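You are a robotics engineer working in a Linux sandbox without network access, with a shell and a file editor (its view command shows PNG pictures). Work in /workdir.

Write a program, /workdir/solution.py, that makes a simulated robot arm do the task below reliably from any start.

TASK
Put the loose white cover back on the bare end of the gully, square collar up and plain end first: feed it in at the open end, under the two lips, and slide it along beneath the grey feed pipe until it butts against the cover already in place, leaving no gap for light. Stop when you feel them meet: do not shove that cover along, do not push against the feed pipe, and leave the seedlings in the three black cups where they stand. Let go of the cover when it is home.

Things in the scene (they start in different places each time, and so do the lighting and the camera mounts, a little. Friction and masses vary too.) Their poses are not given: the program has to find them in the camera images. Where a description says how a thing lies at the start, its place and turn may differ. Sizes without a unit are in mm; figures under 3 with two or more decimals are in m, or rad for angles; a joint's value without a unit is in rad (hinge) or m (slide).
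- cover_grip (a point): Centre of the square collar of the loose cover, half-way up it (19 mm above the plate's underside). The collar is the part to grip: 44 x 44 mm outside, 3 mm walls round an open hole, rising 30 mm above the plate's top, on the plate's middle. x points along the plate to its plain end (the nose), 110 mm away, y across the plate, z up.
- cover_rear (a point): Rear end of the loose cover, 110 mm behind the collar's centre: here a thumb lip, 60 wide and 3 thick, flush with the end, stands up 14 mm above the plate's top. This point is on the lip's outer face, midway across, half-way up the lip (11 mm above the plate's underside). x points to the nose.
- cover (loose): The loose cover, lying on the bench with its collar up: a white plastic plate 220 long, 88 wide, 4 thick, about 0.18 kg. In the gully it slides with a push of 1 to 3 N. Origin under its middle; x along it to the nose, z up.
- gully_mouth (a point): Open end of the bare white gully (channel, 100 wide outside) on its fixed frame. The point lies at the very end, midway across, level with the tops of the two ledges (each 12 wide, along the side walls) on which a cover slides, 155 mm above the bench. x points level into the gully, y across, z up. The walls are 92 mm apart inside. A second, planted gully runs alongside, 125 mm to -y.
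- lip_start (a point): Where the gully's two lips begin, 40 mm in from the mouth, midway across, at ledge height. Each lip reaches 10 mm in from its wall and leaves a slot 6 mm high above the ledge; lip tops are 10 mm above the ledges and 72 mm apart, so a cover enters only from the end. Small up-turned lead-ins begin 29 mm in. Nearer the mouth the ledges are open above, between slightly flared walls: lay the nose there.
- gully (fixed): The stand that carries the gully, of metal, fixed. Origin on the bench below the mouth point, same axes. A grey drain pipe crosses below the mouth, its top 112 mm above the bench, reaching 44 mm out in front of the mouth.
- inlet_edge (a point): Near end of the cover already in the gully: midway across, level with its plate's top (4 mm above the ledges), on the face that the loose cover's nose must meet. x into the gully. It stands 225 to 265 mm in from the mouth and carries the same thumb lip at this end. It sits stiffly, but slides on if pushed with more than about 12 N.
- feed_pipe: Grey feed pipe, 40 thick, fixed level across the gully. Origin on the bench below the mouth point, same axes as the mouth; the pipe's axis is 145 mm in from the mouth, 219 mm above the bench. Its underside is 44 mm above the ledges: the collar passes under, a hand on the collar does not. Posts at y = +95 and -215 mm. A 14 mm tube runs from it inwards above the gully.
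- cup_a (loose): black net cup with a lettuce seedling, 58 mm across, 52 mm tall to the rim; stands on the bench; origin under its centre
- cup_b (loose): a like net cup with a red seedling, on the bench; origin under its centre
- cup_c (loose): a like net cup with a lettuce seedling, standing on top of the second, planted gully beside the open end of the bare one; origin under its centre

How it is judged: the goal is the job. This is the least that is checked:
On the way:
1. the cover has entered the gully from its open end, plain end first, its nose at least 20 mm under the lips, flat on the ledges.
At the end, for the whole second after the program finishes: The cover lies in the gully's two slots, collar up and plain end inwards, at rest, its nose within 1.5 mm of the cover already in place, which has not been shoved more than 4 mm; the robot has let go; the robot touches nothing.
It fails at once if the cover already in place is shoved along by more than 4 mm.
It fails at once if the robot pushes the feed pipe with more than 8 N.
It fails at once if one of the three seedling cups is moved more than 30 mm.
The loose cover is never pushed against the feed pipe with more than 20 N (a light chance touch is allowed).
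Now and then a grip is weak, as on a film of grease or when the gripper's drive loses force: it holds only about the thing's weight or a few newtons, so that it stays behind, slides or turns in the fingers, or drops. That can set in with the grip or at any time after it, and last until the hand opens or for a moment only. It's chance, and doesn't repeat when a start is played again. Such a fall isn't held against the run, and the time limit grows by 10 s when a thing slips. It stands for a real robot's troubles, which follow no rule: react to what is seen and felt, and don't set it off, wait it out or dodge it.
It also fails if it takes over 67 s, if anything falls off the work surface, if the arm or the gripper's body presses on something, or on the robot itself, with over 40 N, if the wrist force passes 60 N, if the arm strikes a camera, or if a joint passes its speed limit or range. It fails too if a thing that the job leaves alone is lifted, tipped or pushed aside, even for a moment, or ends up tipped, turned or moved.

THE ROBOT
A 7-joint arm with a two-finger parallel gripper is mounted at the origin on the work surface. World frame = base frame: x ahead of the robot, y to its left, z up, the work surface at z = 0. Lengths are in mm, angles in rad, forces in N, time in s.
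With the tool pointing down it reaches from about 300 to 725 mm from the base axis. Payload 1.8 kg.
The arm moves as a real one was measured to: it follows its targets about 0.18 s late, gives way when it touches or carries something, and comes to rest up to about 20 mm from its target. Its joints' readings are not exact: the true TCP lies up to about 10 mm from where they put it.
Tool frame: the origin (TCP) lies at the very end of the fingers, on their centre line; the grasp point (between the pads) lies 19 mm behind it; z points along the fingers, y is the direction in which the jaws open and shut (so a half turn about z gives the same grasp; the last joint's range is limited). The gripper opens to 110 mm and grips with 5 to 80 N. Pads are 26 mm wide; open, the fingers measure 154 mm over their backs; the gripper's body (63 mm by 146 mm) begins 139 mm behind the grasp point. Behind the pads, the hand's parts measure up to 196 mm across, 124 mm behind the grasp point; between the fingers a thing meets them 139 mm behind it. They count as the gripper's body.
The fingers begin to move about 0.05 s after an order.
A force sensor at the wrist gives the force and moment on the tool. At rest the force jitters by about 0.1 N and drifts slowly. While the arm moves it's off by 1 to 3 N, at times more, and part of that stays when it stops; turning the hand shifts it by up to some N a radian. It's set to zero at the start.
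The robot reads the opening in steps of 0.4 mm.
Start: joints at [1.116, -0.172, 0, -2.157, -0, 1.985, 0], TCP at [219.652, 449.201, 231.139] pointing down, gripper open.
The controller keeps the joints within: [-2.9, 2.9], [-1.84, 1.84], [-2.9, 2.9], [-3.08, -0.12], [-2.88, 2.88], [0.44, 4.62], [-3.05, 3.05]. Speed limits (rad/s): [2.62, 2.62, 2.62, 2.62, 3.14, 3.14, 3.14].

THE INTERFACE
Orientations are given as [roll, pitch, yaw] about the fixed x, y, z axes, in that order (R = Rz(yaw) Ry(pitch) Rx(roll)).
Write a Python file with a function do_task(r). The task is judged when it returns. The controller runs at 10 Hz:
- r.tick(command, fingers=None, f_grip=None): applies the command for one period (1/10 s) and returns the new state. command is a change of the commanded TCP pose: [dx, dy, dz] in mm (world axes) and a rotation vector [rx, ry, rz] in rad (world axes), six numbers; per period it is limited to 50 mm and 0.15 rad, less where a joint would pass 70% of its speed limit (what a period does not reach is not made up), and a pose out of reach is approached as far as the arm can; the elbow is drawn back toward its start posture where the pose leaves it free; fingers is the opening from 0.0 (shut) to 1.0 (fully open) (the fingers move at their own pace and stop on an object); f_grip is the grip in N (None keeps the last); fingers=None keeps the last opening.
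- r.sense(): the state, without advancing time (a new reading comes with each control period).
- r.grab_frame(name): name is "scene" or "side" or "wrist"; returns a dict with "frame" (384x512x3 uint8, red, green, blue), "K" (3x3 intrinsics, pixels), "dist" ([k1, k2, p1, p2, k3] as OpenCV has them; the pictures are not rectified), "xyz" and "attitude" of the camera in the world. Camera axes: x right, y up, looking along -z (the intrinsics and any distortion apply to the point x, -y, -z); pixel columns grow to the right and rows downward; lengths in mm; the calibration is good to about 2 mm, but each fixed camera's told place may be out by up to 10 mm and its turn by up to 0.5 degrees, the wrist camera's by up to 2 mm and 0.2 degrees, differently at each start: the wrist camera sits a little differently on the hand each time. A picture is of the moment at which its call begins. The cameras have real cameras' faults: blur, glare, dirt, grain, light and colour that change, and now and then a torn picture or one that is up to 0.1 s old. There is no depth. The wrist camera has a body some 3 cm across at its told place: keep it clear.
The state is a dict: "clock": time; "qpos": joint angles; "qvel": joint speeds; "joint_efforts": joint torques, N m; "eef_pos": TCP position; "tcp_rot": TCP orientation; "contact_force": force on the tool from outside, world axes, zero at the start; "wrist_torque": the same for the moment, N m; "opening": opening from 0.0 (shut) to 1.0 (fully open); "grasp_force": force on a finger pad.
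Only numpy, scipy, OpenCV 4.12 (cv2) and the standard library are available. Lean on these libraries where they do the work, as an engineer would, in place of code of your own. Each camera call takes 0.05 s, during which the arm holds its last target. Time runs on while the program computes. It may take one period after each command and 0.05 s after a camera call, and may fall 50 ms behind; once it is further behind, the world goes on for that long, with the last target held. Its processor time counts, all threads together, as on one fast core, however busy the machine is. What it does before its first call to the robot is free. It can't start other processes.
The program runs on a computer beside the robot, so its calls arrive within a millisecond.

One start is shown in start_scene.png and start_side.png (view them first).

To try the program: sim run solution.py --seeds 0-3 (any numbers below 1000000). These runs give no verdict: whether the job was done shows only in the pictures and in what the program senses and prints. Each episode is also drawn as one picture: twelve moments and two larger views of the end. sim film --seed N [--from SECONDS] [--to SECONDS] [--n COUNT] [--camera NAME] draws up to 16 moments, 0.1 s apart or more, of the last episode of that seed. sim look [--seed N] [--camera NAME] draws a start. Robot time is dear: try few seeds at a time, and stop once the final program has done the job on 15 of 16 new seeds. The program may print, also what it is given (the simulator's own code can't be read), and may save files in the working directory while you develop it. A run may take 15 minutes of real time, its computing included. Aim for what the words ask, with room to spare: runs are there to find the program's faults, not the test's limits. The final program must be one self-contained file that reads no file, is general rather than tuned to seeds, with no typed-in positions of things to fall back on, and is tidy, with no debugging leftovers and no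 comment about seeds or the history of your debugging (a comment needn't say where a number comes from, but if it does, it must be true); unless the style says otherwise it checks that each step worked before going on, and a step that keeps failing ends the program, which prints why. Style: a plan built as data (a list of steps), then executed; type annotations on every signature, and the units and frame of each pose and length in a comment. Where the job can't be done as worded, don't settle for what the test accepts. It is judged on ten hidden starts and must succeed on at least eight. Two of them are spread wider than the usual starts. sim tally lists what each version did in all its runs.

```bash
cd /workdir; ls -la; sim --help; nproc; python3 -V
```

View /workdir/start_scene.png

View /workdir/start_side.png

```text
total 544
drwxr-xr-x  3 agent agent   4096 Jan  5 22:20 .
drwxr-xr-x 23 root  root    4096 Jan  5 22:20 ..
drwxr-xr-x  2 agent agent   4096 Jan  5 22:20 pics
-rw-r--r--  1 agent agent 243112 Jan  1  1970 start_scene.png
-rw-r--r--  1 agent agent 297855 Jan  1  1970 start_side.png
usage: sim [-h] {run,look,film,tally} ...

positional arguments:
  {run,look,film,tally}

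options:
  -h, --help            show this help message and exit
4
Python 3.13.15
```

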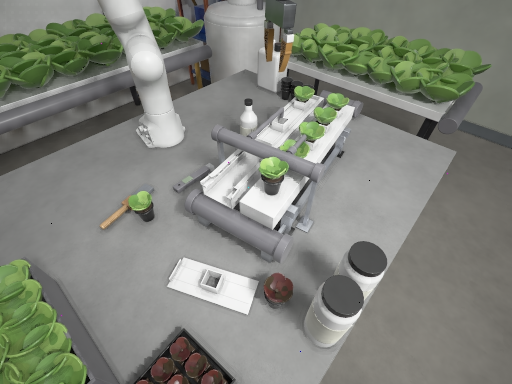

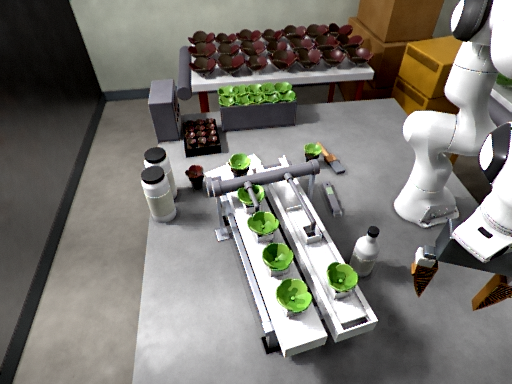

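```bash
cd /workdir; for c in run look film tally; do sim $c --help; done; ls pics; for s in 0 1 2 3 4 5; do sim look --seed $s; done; ls pics; python3 -c "import matplotlib, PIL"
```

```text
usage: sim run [-h] [--seeds SEEDS] [--film] program

positional arguments:
  program

options:
  -h, --help     show this help message and exit
  --seeds SEEDS
  --film
usage: sim look [-h] [--seed SEED] [--camera CAMERA]

options:
  -h, --help       show this help message and exit
  --seed SEED
  --camera CAMERA
usage: sim film [-h] [--seed SEED] [--from START] [--to STOP] [--n N]
                [--camera CAMERA]

options:
  -h, --help       show this help message and exit
  --seed SEED
  --from START
  --to STOP
  --n N
  --camera CAMERA
usage: sim tally [-h] [program]

positional arguments:
  program

options:
  -h, --help  show this help message and exit
picture: /workdir/pics/look_1.png
picture: /workdir/pics/look_2.png
picture: /workdir/pics/look_3.png
picture: /workdir/pics/look_4.png
picture: /workdir/pics/look_5.png
picture: /workdir/pics/look_6.png
look_1.png
look_2.png
look_3.png
look_4.png
look_5.png
look_6.png
Traceback (most recent call last):
  File "<string>", line 1, in <module>
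    import matplotlib, PIL
ModuleNotFoundError: No module named 'matplotlib'
```

```bash
cd /workdir; python3 -c "
import cv2,numpy as np
a=[cv2.imread(f'pics/look_{i}.png') for i in range(1,7)]
print(a[0].shape)
cv2.imwrite('m.png',np.vstack([np.hstack(a[:3]),np.hstack(a[3:])]))"
```

View /workdir/m.png

```text
(384, 512, 3)
```

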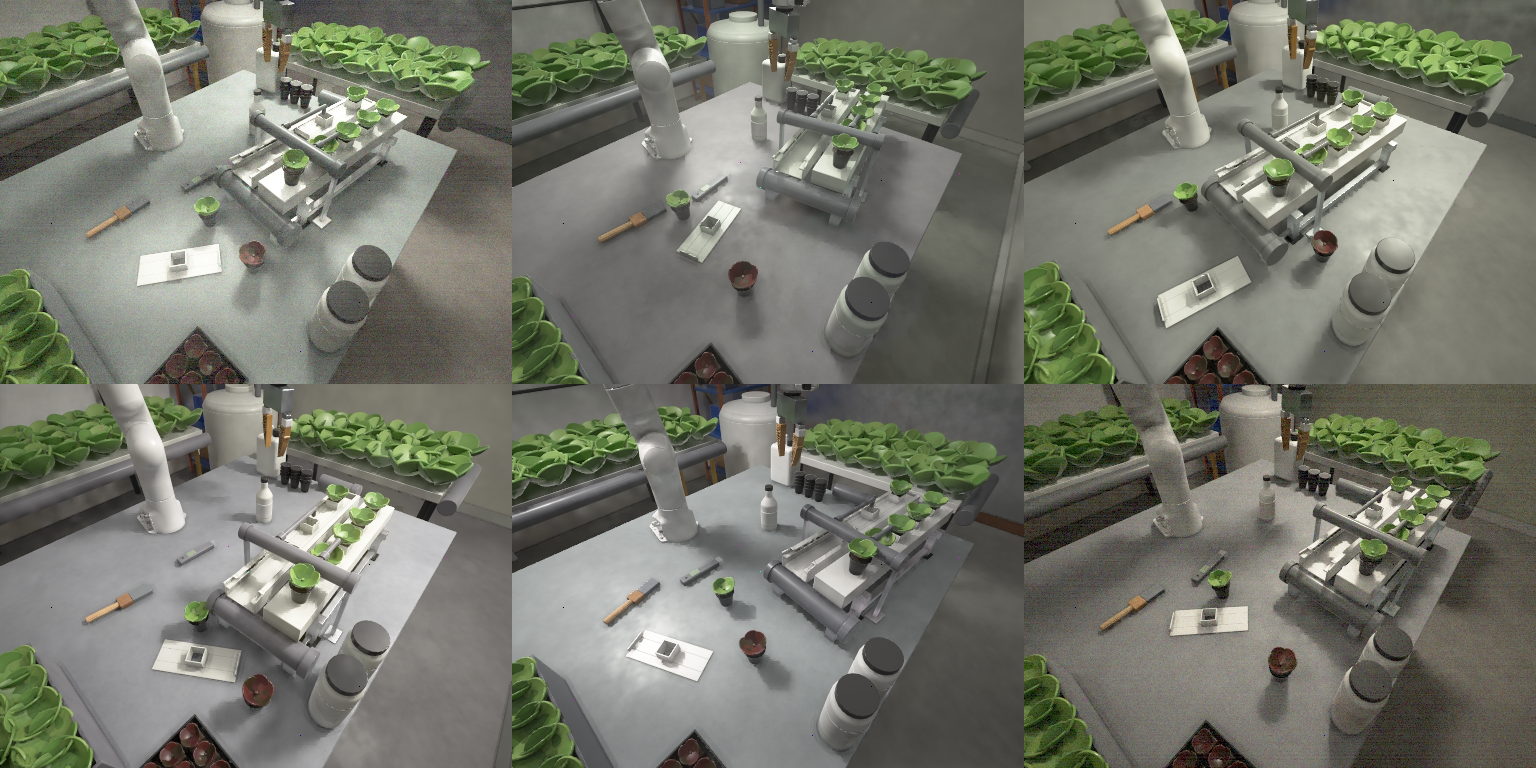

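```bash
cd /workdir; mkdir -p d; cat > ex0.py <<'E'
import numpy as np,pickle,cv2,time,glob
def do_task(r):
    s=r.sense();print(s)
    o={}
    for n in ['scene','side','wrist']:
        f=r.grab_frame(n);o[n]=f
        print(n,{k:v for k,v in f.items() if k!='frame'})
    pickle.dump((s,o),open('d/first.pkl','wb'))
    cv2.imwrite('m.png',np.vstack([cv2.resize(o[n]['frame'][...,::-1],None,fx=2,fy=2,interpolation=cv2.INTER_CUBIC) for n in ['scene','wrist']]))
E
sim run ex0.py --seeds 1
```

View /workdir/m.png

```text
seed 1: ran (1.45 s)
  peaks (forces smoothed over 0.04 s; joint_speed as a share of its limit): {'wrist_N': 0.06, 'joint_speed': 0.0}
  printed:
    {'clock': 0.0, 'qpos': array([ 1.11600030e+00, -1.68899843e-01,  4.65408052e-07, -2.15619211e+00,
            1.03245143e-06,  1.98542577e+00, -7.05705241e-07]), 'qvel': array([-1.46052929e-03,  4.60275400e-05,  2.05582751e-03,  1.68800286e-03,
            1.12927836e-03,  1.45385112e-03,  6.69613177e-04]), 'joint_efforts': array([-8.87660151e-03, -2.73347563e+01, -1.50264555e-01,  2.52593782e+01,
            7.54350392e-01,  2.65799529e+00, -4.73801466e-02]), 'eef_pos': array([219.68545922, 449.27039736, 230.0046619 ]), 'tcp_rot': array([-3.14159179e+00,  1.86649828e-03,  1.11600105e+00]), 'contact_force': array([0., 0., 0.]), 'wrist_torque': array([ 0.00520928, -0.01191858,  0.00352623]), 'grasp_force': 0.0, 'opening': 1.0002533936651583}
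    scene {'K': array([[262.36444444,   0.        , 255.5       ],
           [  0.        , 262.36444444, 191.5       ],
           [  0.        ,   0.        ,   1.        ]]), 'dist': array([-0.0058,  0.0002,  0.    ,  0.    ,  0.    ]), 'xyz': array([ 890.10703897, -468.91468975,  632.232393  ]), 'attitude': array([ 0.80858422, -0.00725753,  0.68769862])}
    side {'K': array([[345.69066667,   0.        , 259.22266667],
           [  0.        , 345.25333333, 191.72933333],
           [  0.        ,   0.        ,   1.        ]]), 'dist': array([-0.0562 ,  0.06441,  0.0006 ,  0.00081, -0.02084]), 'xyz': array([675.96524397, 747.5996129 , 940.9844243 ]), 'attitude': array([0.77514327, 0.01428383, 2.97186619])}
    wrist {'K': array([[337.70666667,   0.        , 253.15333333],
           [  0.        , 337.70666667, 191.60666667],
           [  0.        ,   0.        ,   1.        ]]), 'dist': array([0.043, 0.   , 0.   , 0.   , 0.   ]), 'xyz': array([254.37728343, 525.26242905, 451.58556745]), 'attitude': array([-0.25166414, -0.0006725 , -0.4551838 ])}
1 run
```

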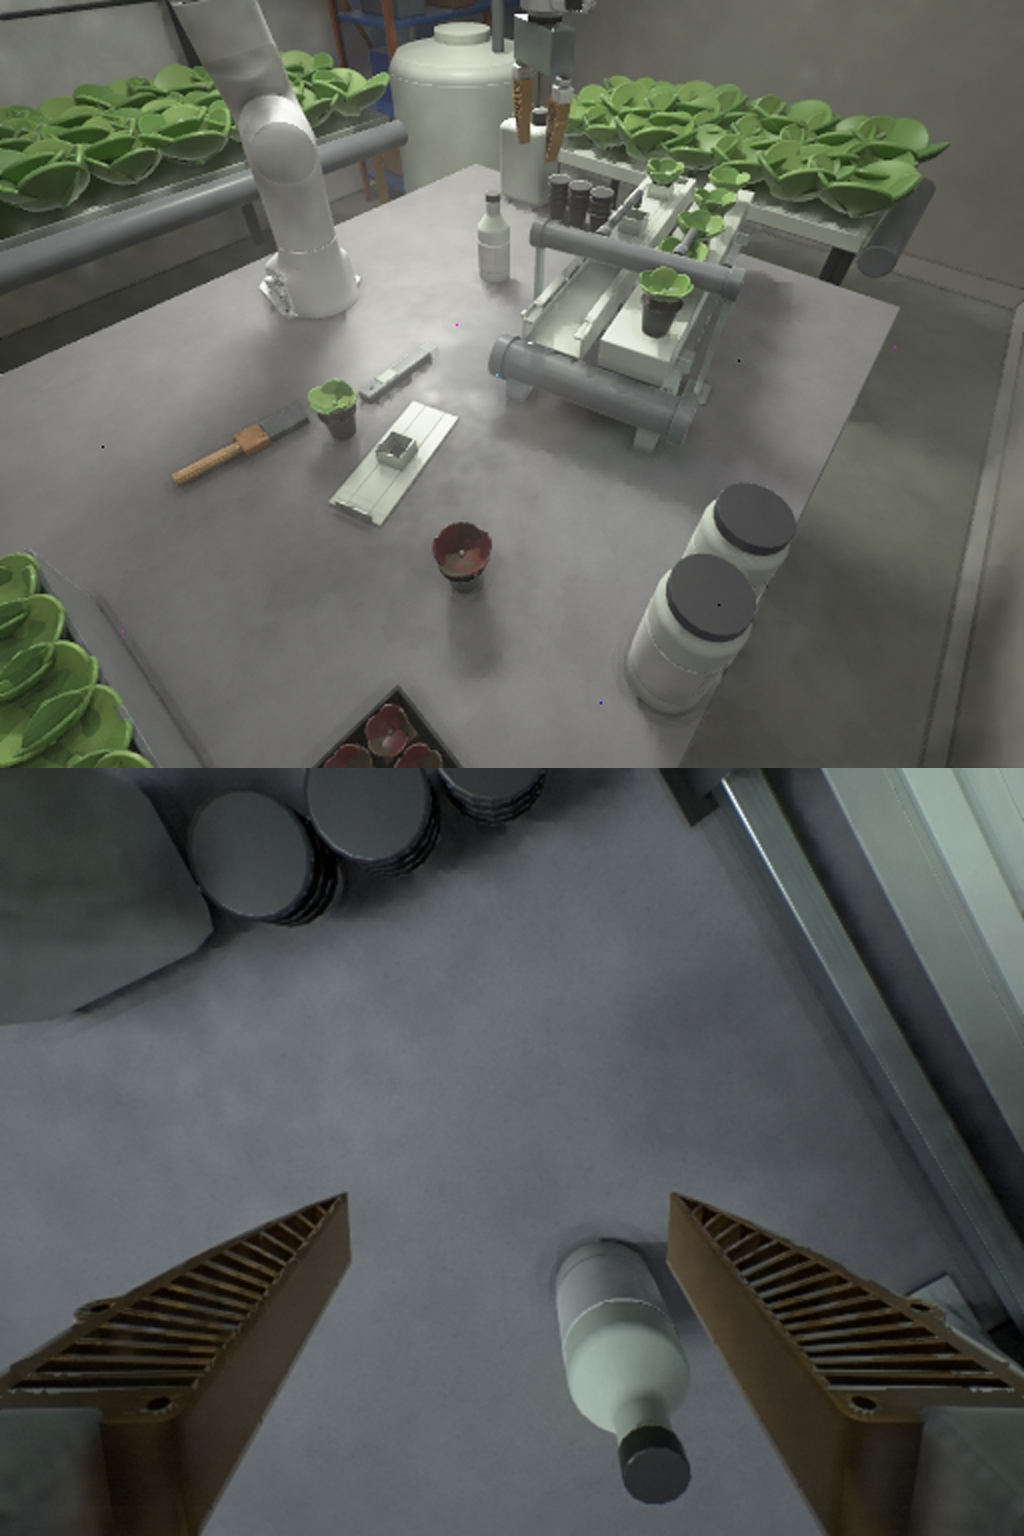

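```bash
cd /workdir; cat > util.py <<'E'
import numpy as np,cv2,pickle
from scipy.spatial.transform import Rotation as Rot
def Rcv(f): return Rot.from_euler('xyz',f['attitude']).as_matrix()@np.diag([1,-1,-1.])
def back(f,uv,z):
    n=cv2.undistortPoints(np.array(uv,float).reshape(-1,1,2),f['K'],f['dist']).reshape(-1,2)
    d=np.c_[n,np.ones(len(n))]@Rcv(f).T
    return f['xyz']+d*((z-f['xyz'][2])/d[:,2])[:,None]
def proj(f,P):
    Q=(np.array(P,float).reshape(-1,3)-f['xyz'])@Rcv(f)
    return cv2.projectPoints(Q,np.zeros(3),np.zeros(3),f['K'],f['dist'])[0].reshape(-1,2)
def up(f,k=2): return cv2.resize(f['frame'][...,::-1],None,fx=k,fy=k,interpolation=cv2.INTER_CUBIC)
def grid(a,n):
    a=list(a)
    while len(a)%n:a.append(np.zeros_like(a[0]))
    return np.vstack([np.hstack(a[i:i+n]) for i in range(0,len(a),n)])
E
python3 -c "
from util import *
s,o=pickle.load(open('d/first.pkl','rb'))
f=o['scene']
print(back(f,[[262,164],[290,172],[293,131]],155),back(f,[[198,226],[218,204],[177,256]],4))
print(back(f,[[230,172],[250,186],[220,190],[290,190]],155),back(f,[[178,265],[155,272],[210,285]],4))
"
```

```text
[[515.40620549  22.98782767 155.        ]
 [599.97754232  45.24546227 155.        ]
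 [482.08196144 238.95547087 155.        ]] [[ 438.05380888 -187.07562797    4.        ]
 [ 418.8222932   -82.90440794    4.        ]
 [ 473.18492524 -294.62712124    4.        ]]
[[ 468.42757148  -64.78408762  155.        ]
 [ 550.47579379  -73.35004179  155.        ]
 [ 499.66536587 -136.1849706   155.        ]
 [ 642.1174258   -17.31803279  155.        ]] [[ 497.45940533 -310.55323403    4.        ]
 [ 467.59182586 -362.0788326     4.        ]
 [ 604.62850996 -295.09929068    4.        ]]
```

```bash
cd /workdir; cat > ex1.py <<'E'
import numpy as np,pickle,cv2,time,glob
from scipy.spatial.transform import Rotation as Rot
def do_task(r):
    s=r.sense(); p=s['eef_pos'].copy(); R=Rot.from_euler('xyz',s['tcp_rot'])
    log=[];fr=[]
    def go(P,yaw,T,hold=8):
        nonlocal p,R
        P=np.array(P,float);R1=Rot.from_euler('xyz',[np.pi,0,yaw]);dv=(R1*R.inv()).as_rotvec();dp=P-p
        n=int(T*10);u=np.diff(0.5-0.5*np.cos(np.linspace(0,np.pi,n+1)))
        for a in list(u)+[0]*hold:
            s=r.tick(np.r_[dp*a,dv*a]);p=p+dp*a;log.append((p.copy(),s))
        R=R1
        f=r.grab_frame('wrist');fr.append((s,f))
        Rt=Rot.from_euler('xyz',s['tcp_rot'])
        print(np.round(s['eef_pos']-P,1),np.round((Rt*R1.inv()).as_rotvec(),4),np.round(s['contact_force'],2),'cam',np.round(Rt.inv().apply(f['xyz']-s['eef_pos']),2),np.round((Rt.inv()*Rot.from_euler('xyz',f['attitude'])).as_euler('xyz'),4))
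    go(p+[0,0,130],1.116,1)
    g=np.array([557,34,0.]);y=1.75;e=np.array([np.cos(y),np.sin(y),0])
    go(g+[0,0,330]+e*60,y,2)
    go(g+[0,0,270]+e*170,y,1)
    go(g+[0,0,270]+e*20,y,1)
    go(g+[0,0,200]+e*20,y,1)
    go(g+[0,0,200]-e*80,y,1)
    go([438,-187,200],y,1)
    go([438,-187,80],y,1)
    go([438,-187,150],0.3,1.5)
    pickle.dump((log,fr),open('d/ex1.pkl','wb'))
E
sim run ex1.py --seeds 1; python3 -c "
from util import *
log,fr=pickle.load(open('d/ex1.pkl','rb'))
cv2.imwrite('m.png',grid([up(f) for s,f in fr[1:5]],2));cv2.imwrite('m2.png',grid([up(f) for s,f in fr[5:9]],2))
np.set_printoptions(precision=1,suppress=True)
for p,s in log[40:120]:print(round(s['clock'],2),p,s['eef_pos']-p,s['contact_force'])
"
```

View /workdir/m.png

View /workdir/m2.png

```text
seed 1: ran (19.45 s)
  peaks (forces smoothed over 0.04 s; joint_speed as a share of its limit): {'wrist_N': 1.76, 'joint_speed': 0.47}
  printed:
    [ 1.3  2.6 -3.2] [ 0.0164 -0.008  -0.    ] [ 0.07 -0.04  0.29] cam [  83.09   -2.22 -221.74] [2.8918e+00 7.0000e-04 1.5712e+00]
    [-7.3 -2.7 -3.9] [-0.009   0.0095 -0.0122] [0.23 0.05 0.09] cam [  83.09   -2.22 -221.73] [2.8918e+00 7.0000e-04 1.5712e+00]
    [-3.6 -4.8 -1.1] [-0.0161  0.0204  0.0206] [ 0.13  0.33 -0.08] cam [  83.09   -2.22 -221.74] [2.8918e+00 7.0000e-04 1.5712e+00]
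    [-1.4 -1.4 -2.6] [-0.0102  0.0284 -0.0112] [0.23 0.23 0.12] cam [  83.09   -2.22 -221.74] [2.8918e+00 7.0000e-04 1.5712e+00]
    [-5.3 -2.2 -1.2] [-0.0107  0.0253 -0.0108] [0.35 0.28 0.32] cam [  83.09   -2.22 -221.73] [2.8918e+00 7.0000e-04 1.5712e+00]
    [-11.1  -1.4  -3. ] [-0.009   0.0205 -0.01  ] [0.19 0.17 0.01] cam [  83.09   -2.22 -221.73] [2.8918e+00 7.0000e-04 1.5712e+00]
    [-3.   2.7 -1.8] [ 0.0165  0.0293 -0.0153] [ 0.36  0.43 -0.04] cam [  83.1    -2.22 -221.73] [2.8918e+00 7.0000e-04 1.5712e+00]
    [-7.2 -0.1 -3. ] [ 0.0003  0.0325 -0.0094] [ 0.16  0.34 -0.02] cam [  83.09   -2.22 -221.73] [2.8918e+00 7.0000e-04 1.5712e+00]
    [ 2.  -4.1 -7.9] [-0.0081 -0.0073  0.0238] [-0.2   0.03  0.01] cam [  83.09   -2.22 -221.73] [2.8918e+00 7.0000e-04 1.5712e+00]
seed 1 drawn, picture: /workdir/pics/film_2_1.png
1 run
4.15 [546.3  93.  330. ] [-7.8 -4.7 -5.4] [ 0.6  0.1 -0.1]
4.25 [546.3  93.  330. ] [-7.5 -3.2 -5. ] [ 0.1  0.2 -0.1]
4.35 [546.3  93.  330. ] [-7.4 -2.3 -4.4] [0.1 0.6 0.3]
4.45 [546.3  93.  330. ] [-7.3 -2.1 -4.2] [-0.   0.3 -0. ]
4.55 [546.3  93.  330. ] [-7.3 -2.4 -4. ] [ 0.2  0.4 -0. ]
4.65 [546.3  93.  330. ] [-7.3 -2.7 -3.9] [0.2 0.  0.1]
4.8 [545.8  95.7 328.5] [-6.7 -5.5 -2.3] [0.3 0.4 0.1]
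4.9 [544.4 103.4 324.3] [ -5.5 -12.5   2. ] [ 0.1 -0.2  0.2]
5.0 [542.3 115.3 317.6] [ -3.8 -21.4   8. ] [ 0.  -0.9  0.6]
5.1 [539.5 130.4 309.3] [ -2.4 -29.3  14.3] [ 0.3 -0.2  0.3]
5.2 [536.5 147.2 300. ] [ -0.4 -34.2  19. ] [ 0.1 -0.4  0.8]
5.3 [533.5 163.9 290.7] [  1.3 -35.2  20.4] [ 0.2 -0.6  0.8]
5.4 [530.7 179.  282.4] [  1.8 -33.   18.8] [-0.  -0.2 -0.5]
5.5 [528.6 190.9 275.7] [  1.2 -28.3  15.1] [ 0.2  0.2 -0. ]
5.6 [527.2 198.6 271.5] [ -0.1 -21.5  10.2] [ 0.2  1.5 -0.8]
5.7 [526.7 201.3 270. ] [ -1.9 -13.1   4.7] [-0.1  0.9 -0.9]
5.8 [526.7 201.3 270. ] [-3.4 -6.5  0.4] [ 0.3  1.2 -0.6]
5.9 [526.7 201.3 270. ] [-4.1 -4.2 -1.1] [ 0.1  0.9 -0.3]
6.0 [526.7 201.3 270. ] [-3.9 -4.1 -1.1] [-0.1  0.1  0. ]
6.1 [526.7 201.3 270. ] [-3.7 -4.5 -1.1] [0.1 0.4 0.2]
6.2 [526.7 201.3 270. ] [-3.6 -4.8 -1.1] [0.1 0.5 0.2]
6.3 [526.7 201.3 270. ] [-3.5 -4.9 -1.1] [0.2 0.3 0. ]
6.4 [526.7 201.3 270. ] [-3.5 -4.9 -1.1] [0.1 0.3 0.1]
6.5 [526.7 201.3 270. ] [-3.6 -4.8 -1.1] [ 0.1  0.3 -0.1]
6.65 [527.4 197.7 270. ] [-4.2 -1.1 -1.1] [ 0.   0.6 -0. ]
6.75 [529.3 187.2 270. ] [-5.9  8.6 -1.1] [0.2 1.  0.1]
6.85 [532.2 170.9 270. ] [-7.5 21.3 -1.1] [-0.1  1.7 -0.3]
6.95 [535.9 150.3 270. ] [-8.4 33.4 -1.4] [-1.   1.8  0.4]
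7.05 [540.1 127.5 270. ] [-8.4 41.6 -2.2] [ 0.6  1.7 -0.4]
7.15 [544.2 104.7 270. ] [-7.5 43.8 -3. ] [-0.1  2.6  0.2]
7.25 [547.9  84.1 270. ] [-6.3 39.9 -3.4] [ 0.4  0.2 -0.3]
7.35 [550.9  67.8 270. ] [-5.  31.6 -3.3] [-0.7 -0.7  0.3]
7.45 [552.8  57.3 270. ] [-3.8 20.5 -2.9] [ 0.9 -0.6  1. ]
7.55 [553.4  53.7 270. ] [-2.3  7.9 -2.6] [ 0.1 -1.5  0.1]
7.65 [553.4  53.7 270. ] [-1.4 -1.4 -2.6] [ 0.3 -1.3  0.1]
7.75 [553.4  53.7 270. ] [-1.1 -4.4 -2.6] [ 0.3 -0.6  0.4]
7.85 [553.4  53.7 270. ] [-1.1 -3.9 -2.6] [0.1 0.4 0.1]
7.95 [553.4  53.7 270. ] [-1.3 -2.3 -2.6] [0.5 0.4 0.2]
8.05 [553.4  53.7 270. ] [-1.4 -1.2 -2.6] [ 0.2  0.7 -0. ]
8.15 [553.4  53.7 270. ] [-1.4 -0.9 -2.6] [0.3 0.4 0.2]
8.25 [553.4  53.7 270. ] [-1.4 -1.1 -2.6] [0.2 0.2 0. ]
8.35 [553.4  53.7 270. ] [-1.4 -1.4 -2.6] [0.2 0.2 0.1]
8.5 [553.4  53.7 268.3] [-1.4 -1.6 -0.9] [0.5 0.3 0.2]
8.6 [553.4  53.7 263.3] [-1.4 -1.6  3.7] [0.  0.6 0.2]
8.7 [553.4  53.7 255.6] [-1.1 -1.5  9.8] [0.2 0.3 0.4]
8.8 [553.4  53.7 245.8] [-0.8 -1.4 15.2] [0.4 0.2 0.4]
8.9 [553.4  53.7 235. ] [-0.9 -1.4 19. ] [0.  0.1 0. ]
9.0 [553.4  53.7 224.2] [-1.6 -1.5 20.6] [0.2 0.  0.1]
9.1 [553.4  53.7 214.4] [-2.7 -1.6 20.1] [ 0.  -0.   0.1]
9.2 [553.4  53.7 206.7] [-3.6 -1.8 17.3] [0.6 0.6 0.5]
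9.3 [553.4  53.7 201.7] [-4.3 -1.9 12.5] [ 0.6  0.7 -0.1]
9.4 [553.4  53.7 200. ] [-4.8 -2.1  6.2] [ 0.   0.5 -0.9]
9.5 [553.4  53.7 200. ] [-5.3 -2.2  1. ] [ 0.2  0.4 -0.8]
9.6 [553.4  53.7 200. ] [-5.6 -2.2 -1.1] [ 0.3  0.6 -0.1]
9.7 [553.4  53.7 200. ] [-5.5 -2.2 -1.2] [0.3 0.4 0.3]
9.8 [553.4  53.7 200. ] [-5.4 -2.2 -1.2] [0.1 0.3 0.3]
9.9 [553.4  53.7 200. ] [-5.3 -2.2 -1.1] [0.2 0.3 0.3]
10.0 [553.4  53.7 200. ] [-5.3 -2.2 -1.2] [0.3 0.5 0.1]
10.1 [553.4  53.7 200. ] [-5.3 -2.2 -1.2] [0.1 0.5 0.1]
10.2 [553.4  53.7 200. ] [-5.3 -2.2 -1.2] [0.3 0.3 0.3]
10.35 [553.9  51.3 200. ] [-5.8  0.3 -1.2] [0.1 0.4 0.2]
10.45 [555.1  44.3 200. ] [-7.   6.7 -1.2] [0.3 1.  0.5]
10.55 [557.1  33.4 200. ] [-8.6 14.9 -1.1] [ 0.3  0.8 -0.2]
10.65 [559.6  19.7 200. ] [-10.4  22.2  -1.1] [ 0.3  1.1 -0.1]
10.75 [562.3   4.5 200. ] [-12.2  27.1  -1.1] [ 0.3  1.4 -0.5]
10.85 [565.1 -10.7 200. ] [-14.   28.4  -1. ] [-0.4  1.7  0.8]
10.95 [567.6 -24.4 200. ] [-15.5  26.   -1.4] [0.6 1.1 1. ]
11.05 [569.6 -35.3 200. ] [-16.6  20.8  -1.9] [-0.6 -0.   0.7]
11.15 [570.8 -42.3 200. ] [-16.3  13.6  -2.1] [ 0.5 -0.3 -0.3]
11.25 [571.3 -44.7 200. ] [-14.8   5.5  -2.2] [ 0.7 -0.2  0.4]
11.35 [571.3 -44.7 200. ] [-13.1  -0.6  -2.5] [ 0.6  0.2 -0. ]
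11.45 [571.3 -44.7 200. ] [-12.1  -2.8  -2.9] [ 0.5 -0.2 -0.1]
11.55 [571.3 -44.7 200. ] [-11.5  -2.8  -3.1] [0.5 0.3 0.1]
11.65 [571.3 -44.7 200. ] [-11.3  -2.4  -3.1] [ 0.3  0.2 -0.1]
11.75 [571.3 -44.7 200. ] [-11.2  -1.9  -3.1] [0.4 0.4 0.1]
11.85 [571.3 -44.7 200. ] [-11.1  -1.5  -3. ] [0.2 0.2 0.2]
11.95 [571.3 -44.7 200. ] [-11.1  -1.4  -3. ] [0.1 0.2 0.1]
12.05 [571.3 -44.7 200. ] [-11.1  -1.4  -3. ] [0.2 0.2 0. ]
12.2 [568.  -48.2 200. ] [-7.8  2.  -3. ] [ 0.3  0.5 -0.2]
12.3 [558.5 -58.3 200. ] [ 1.6 11.2 -3. ] [0.4 1.1 0.3]
```

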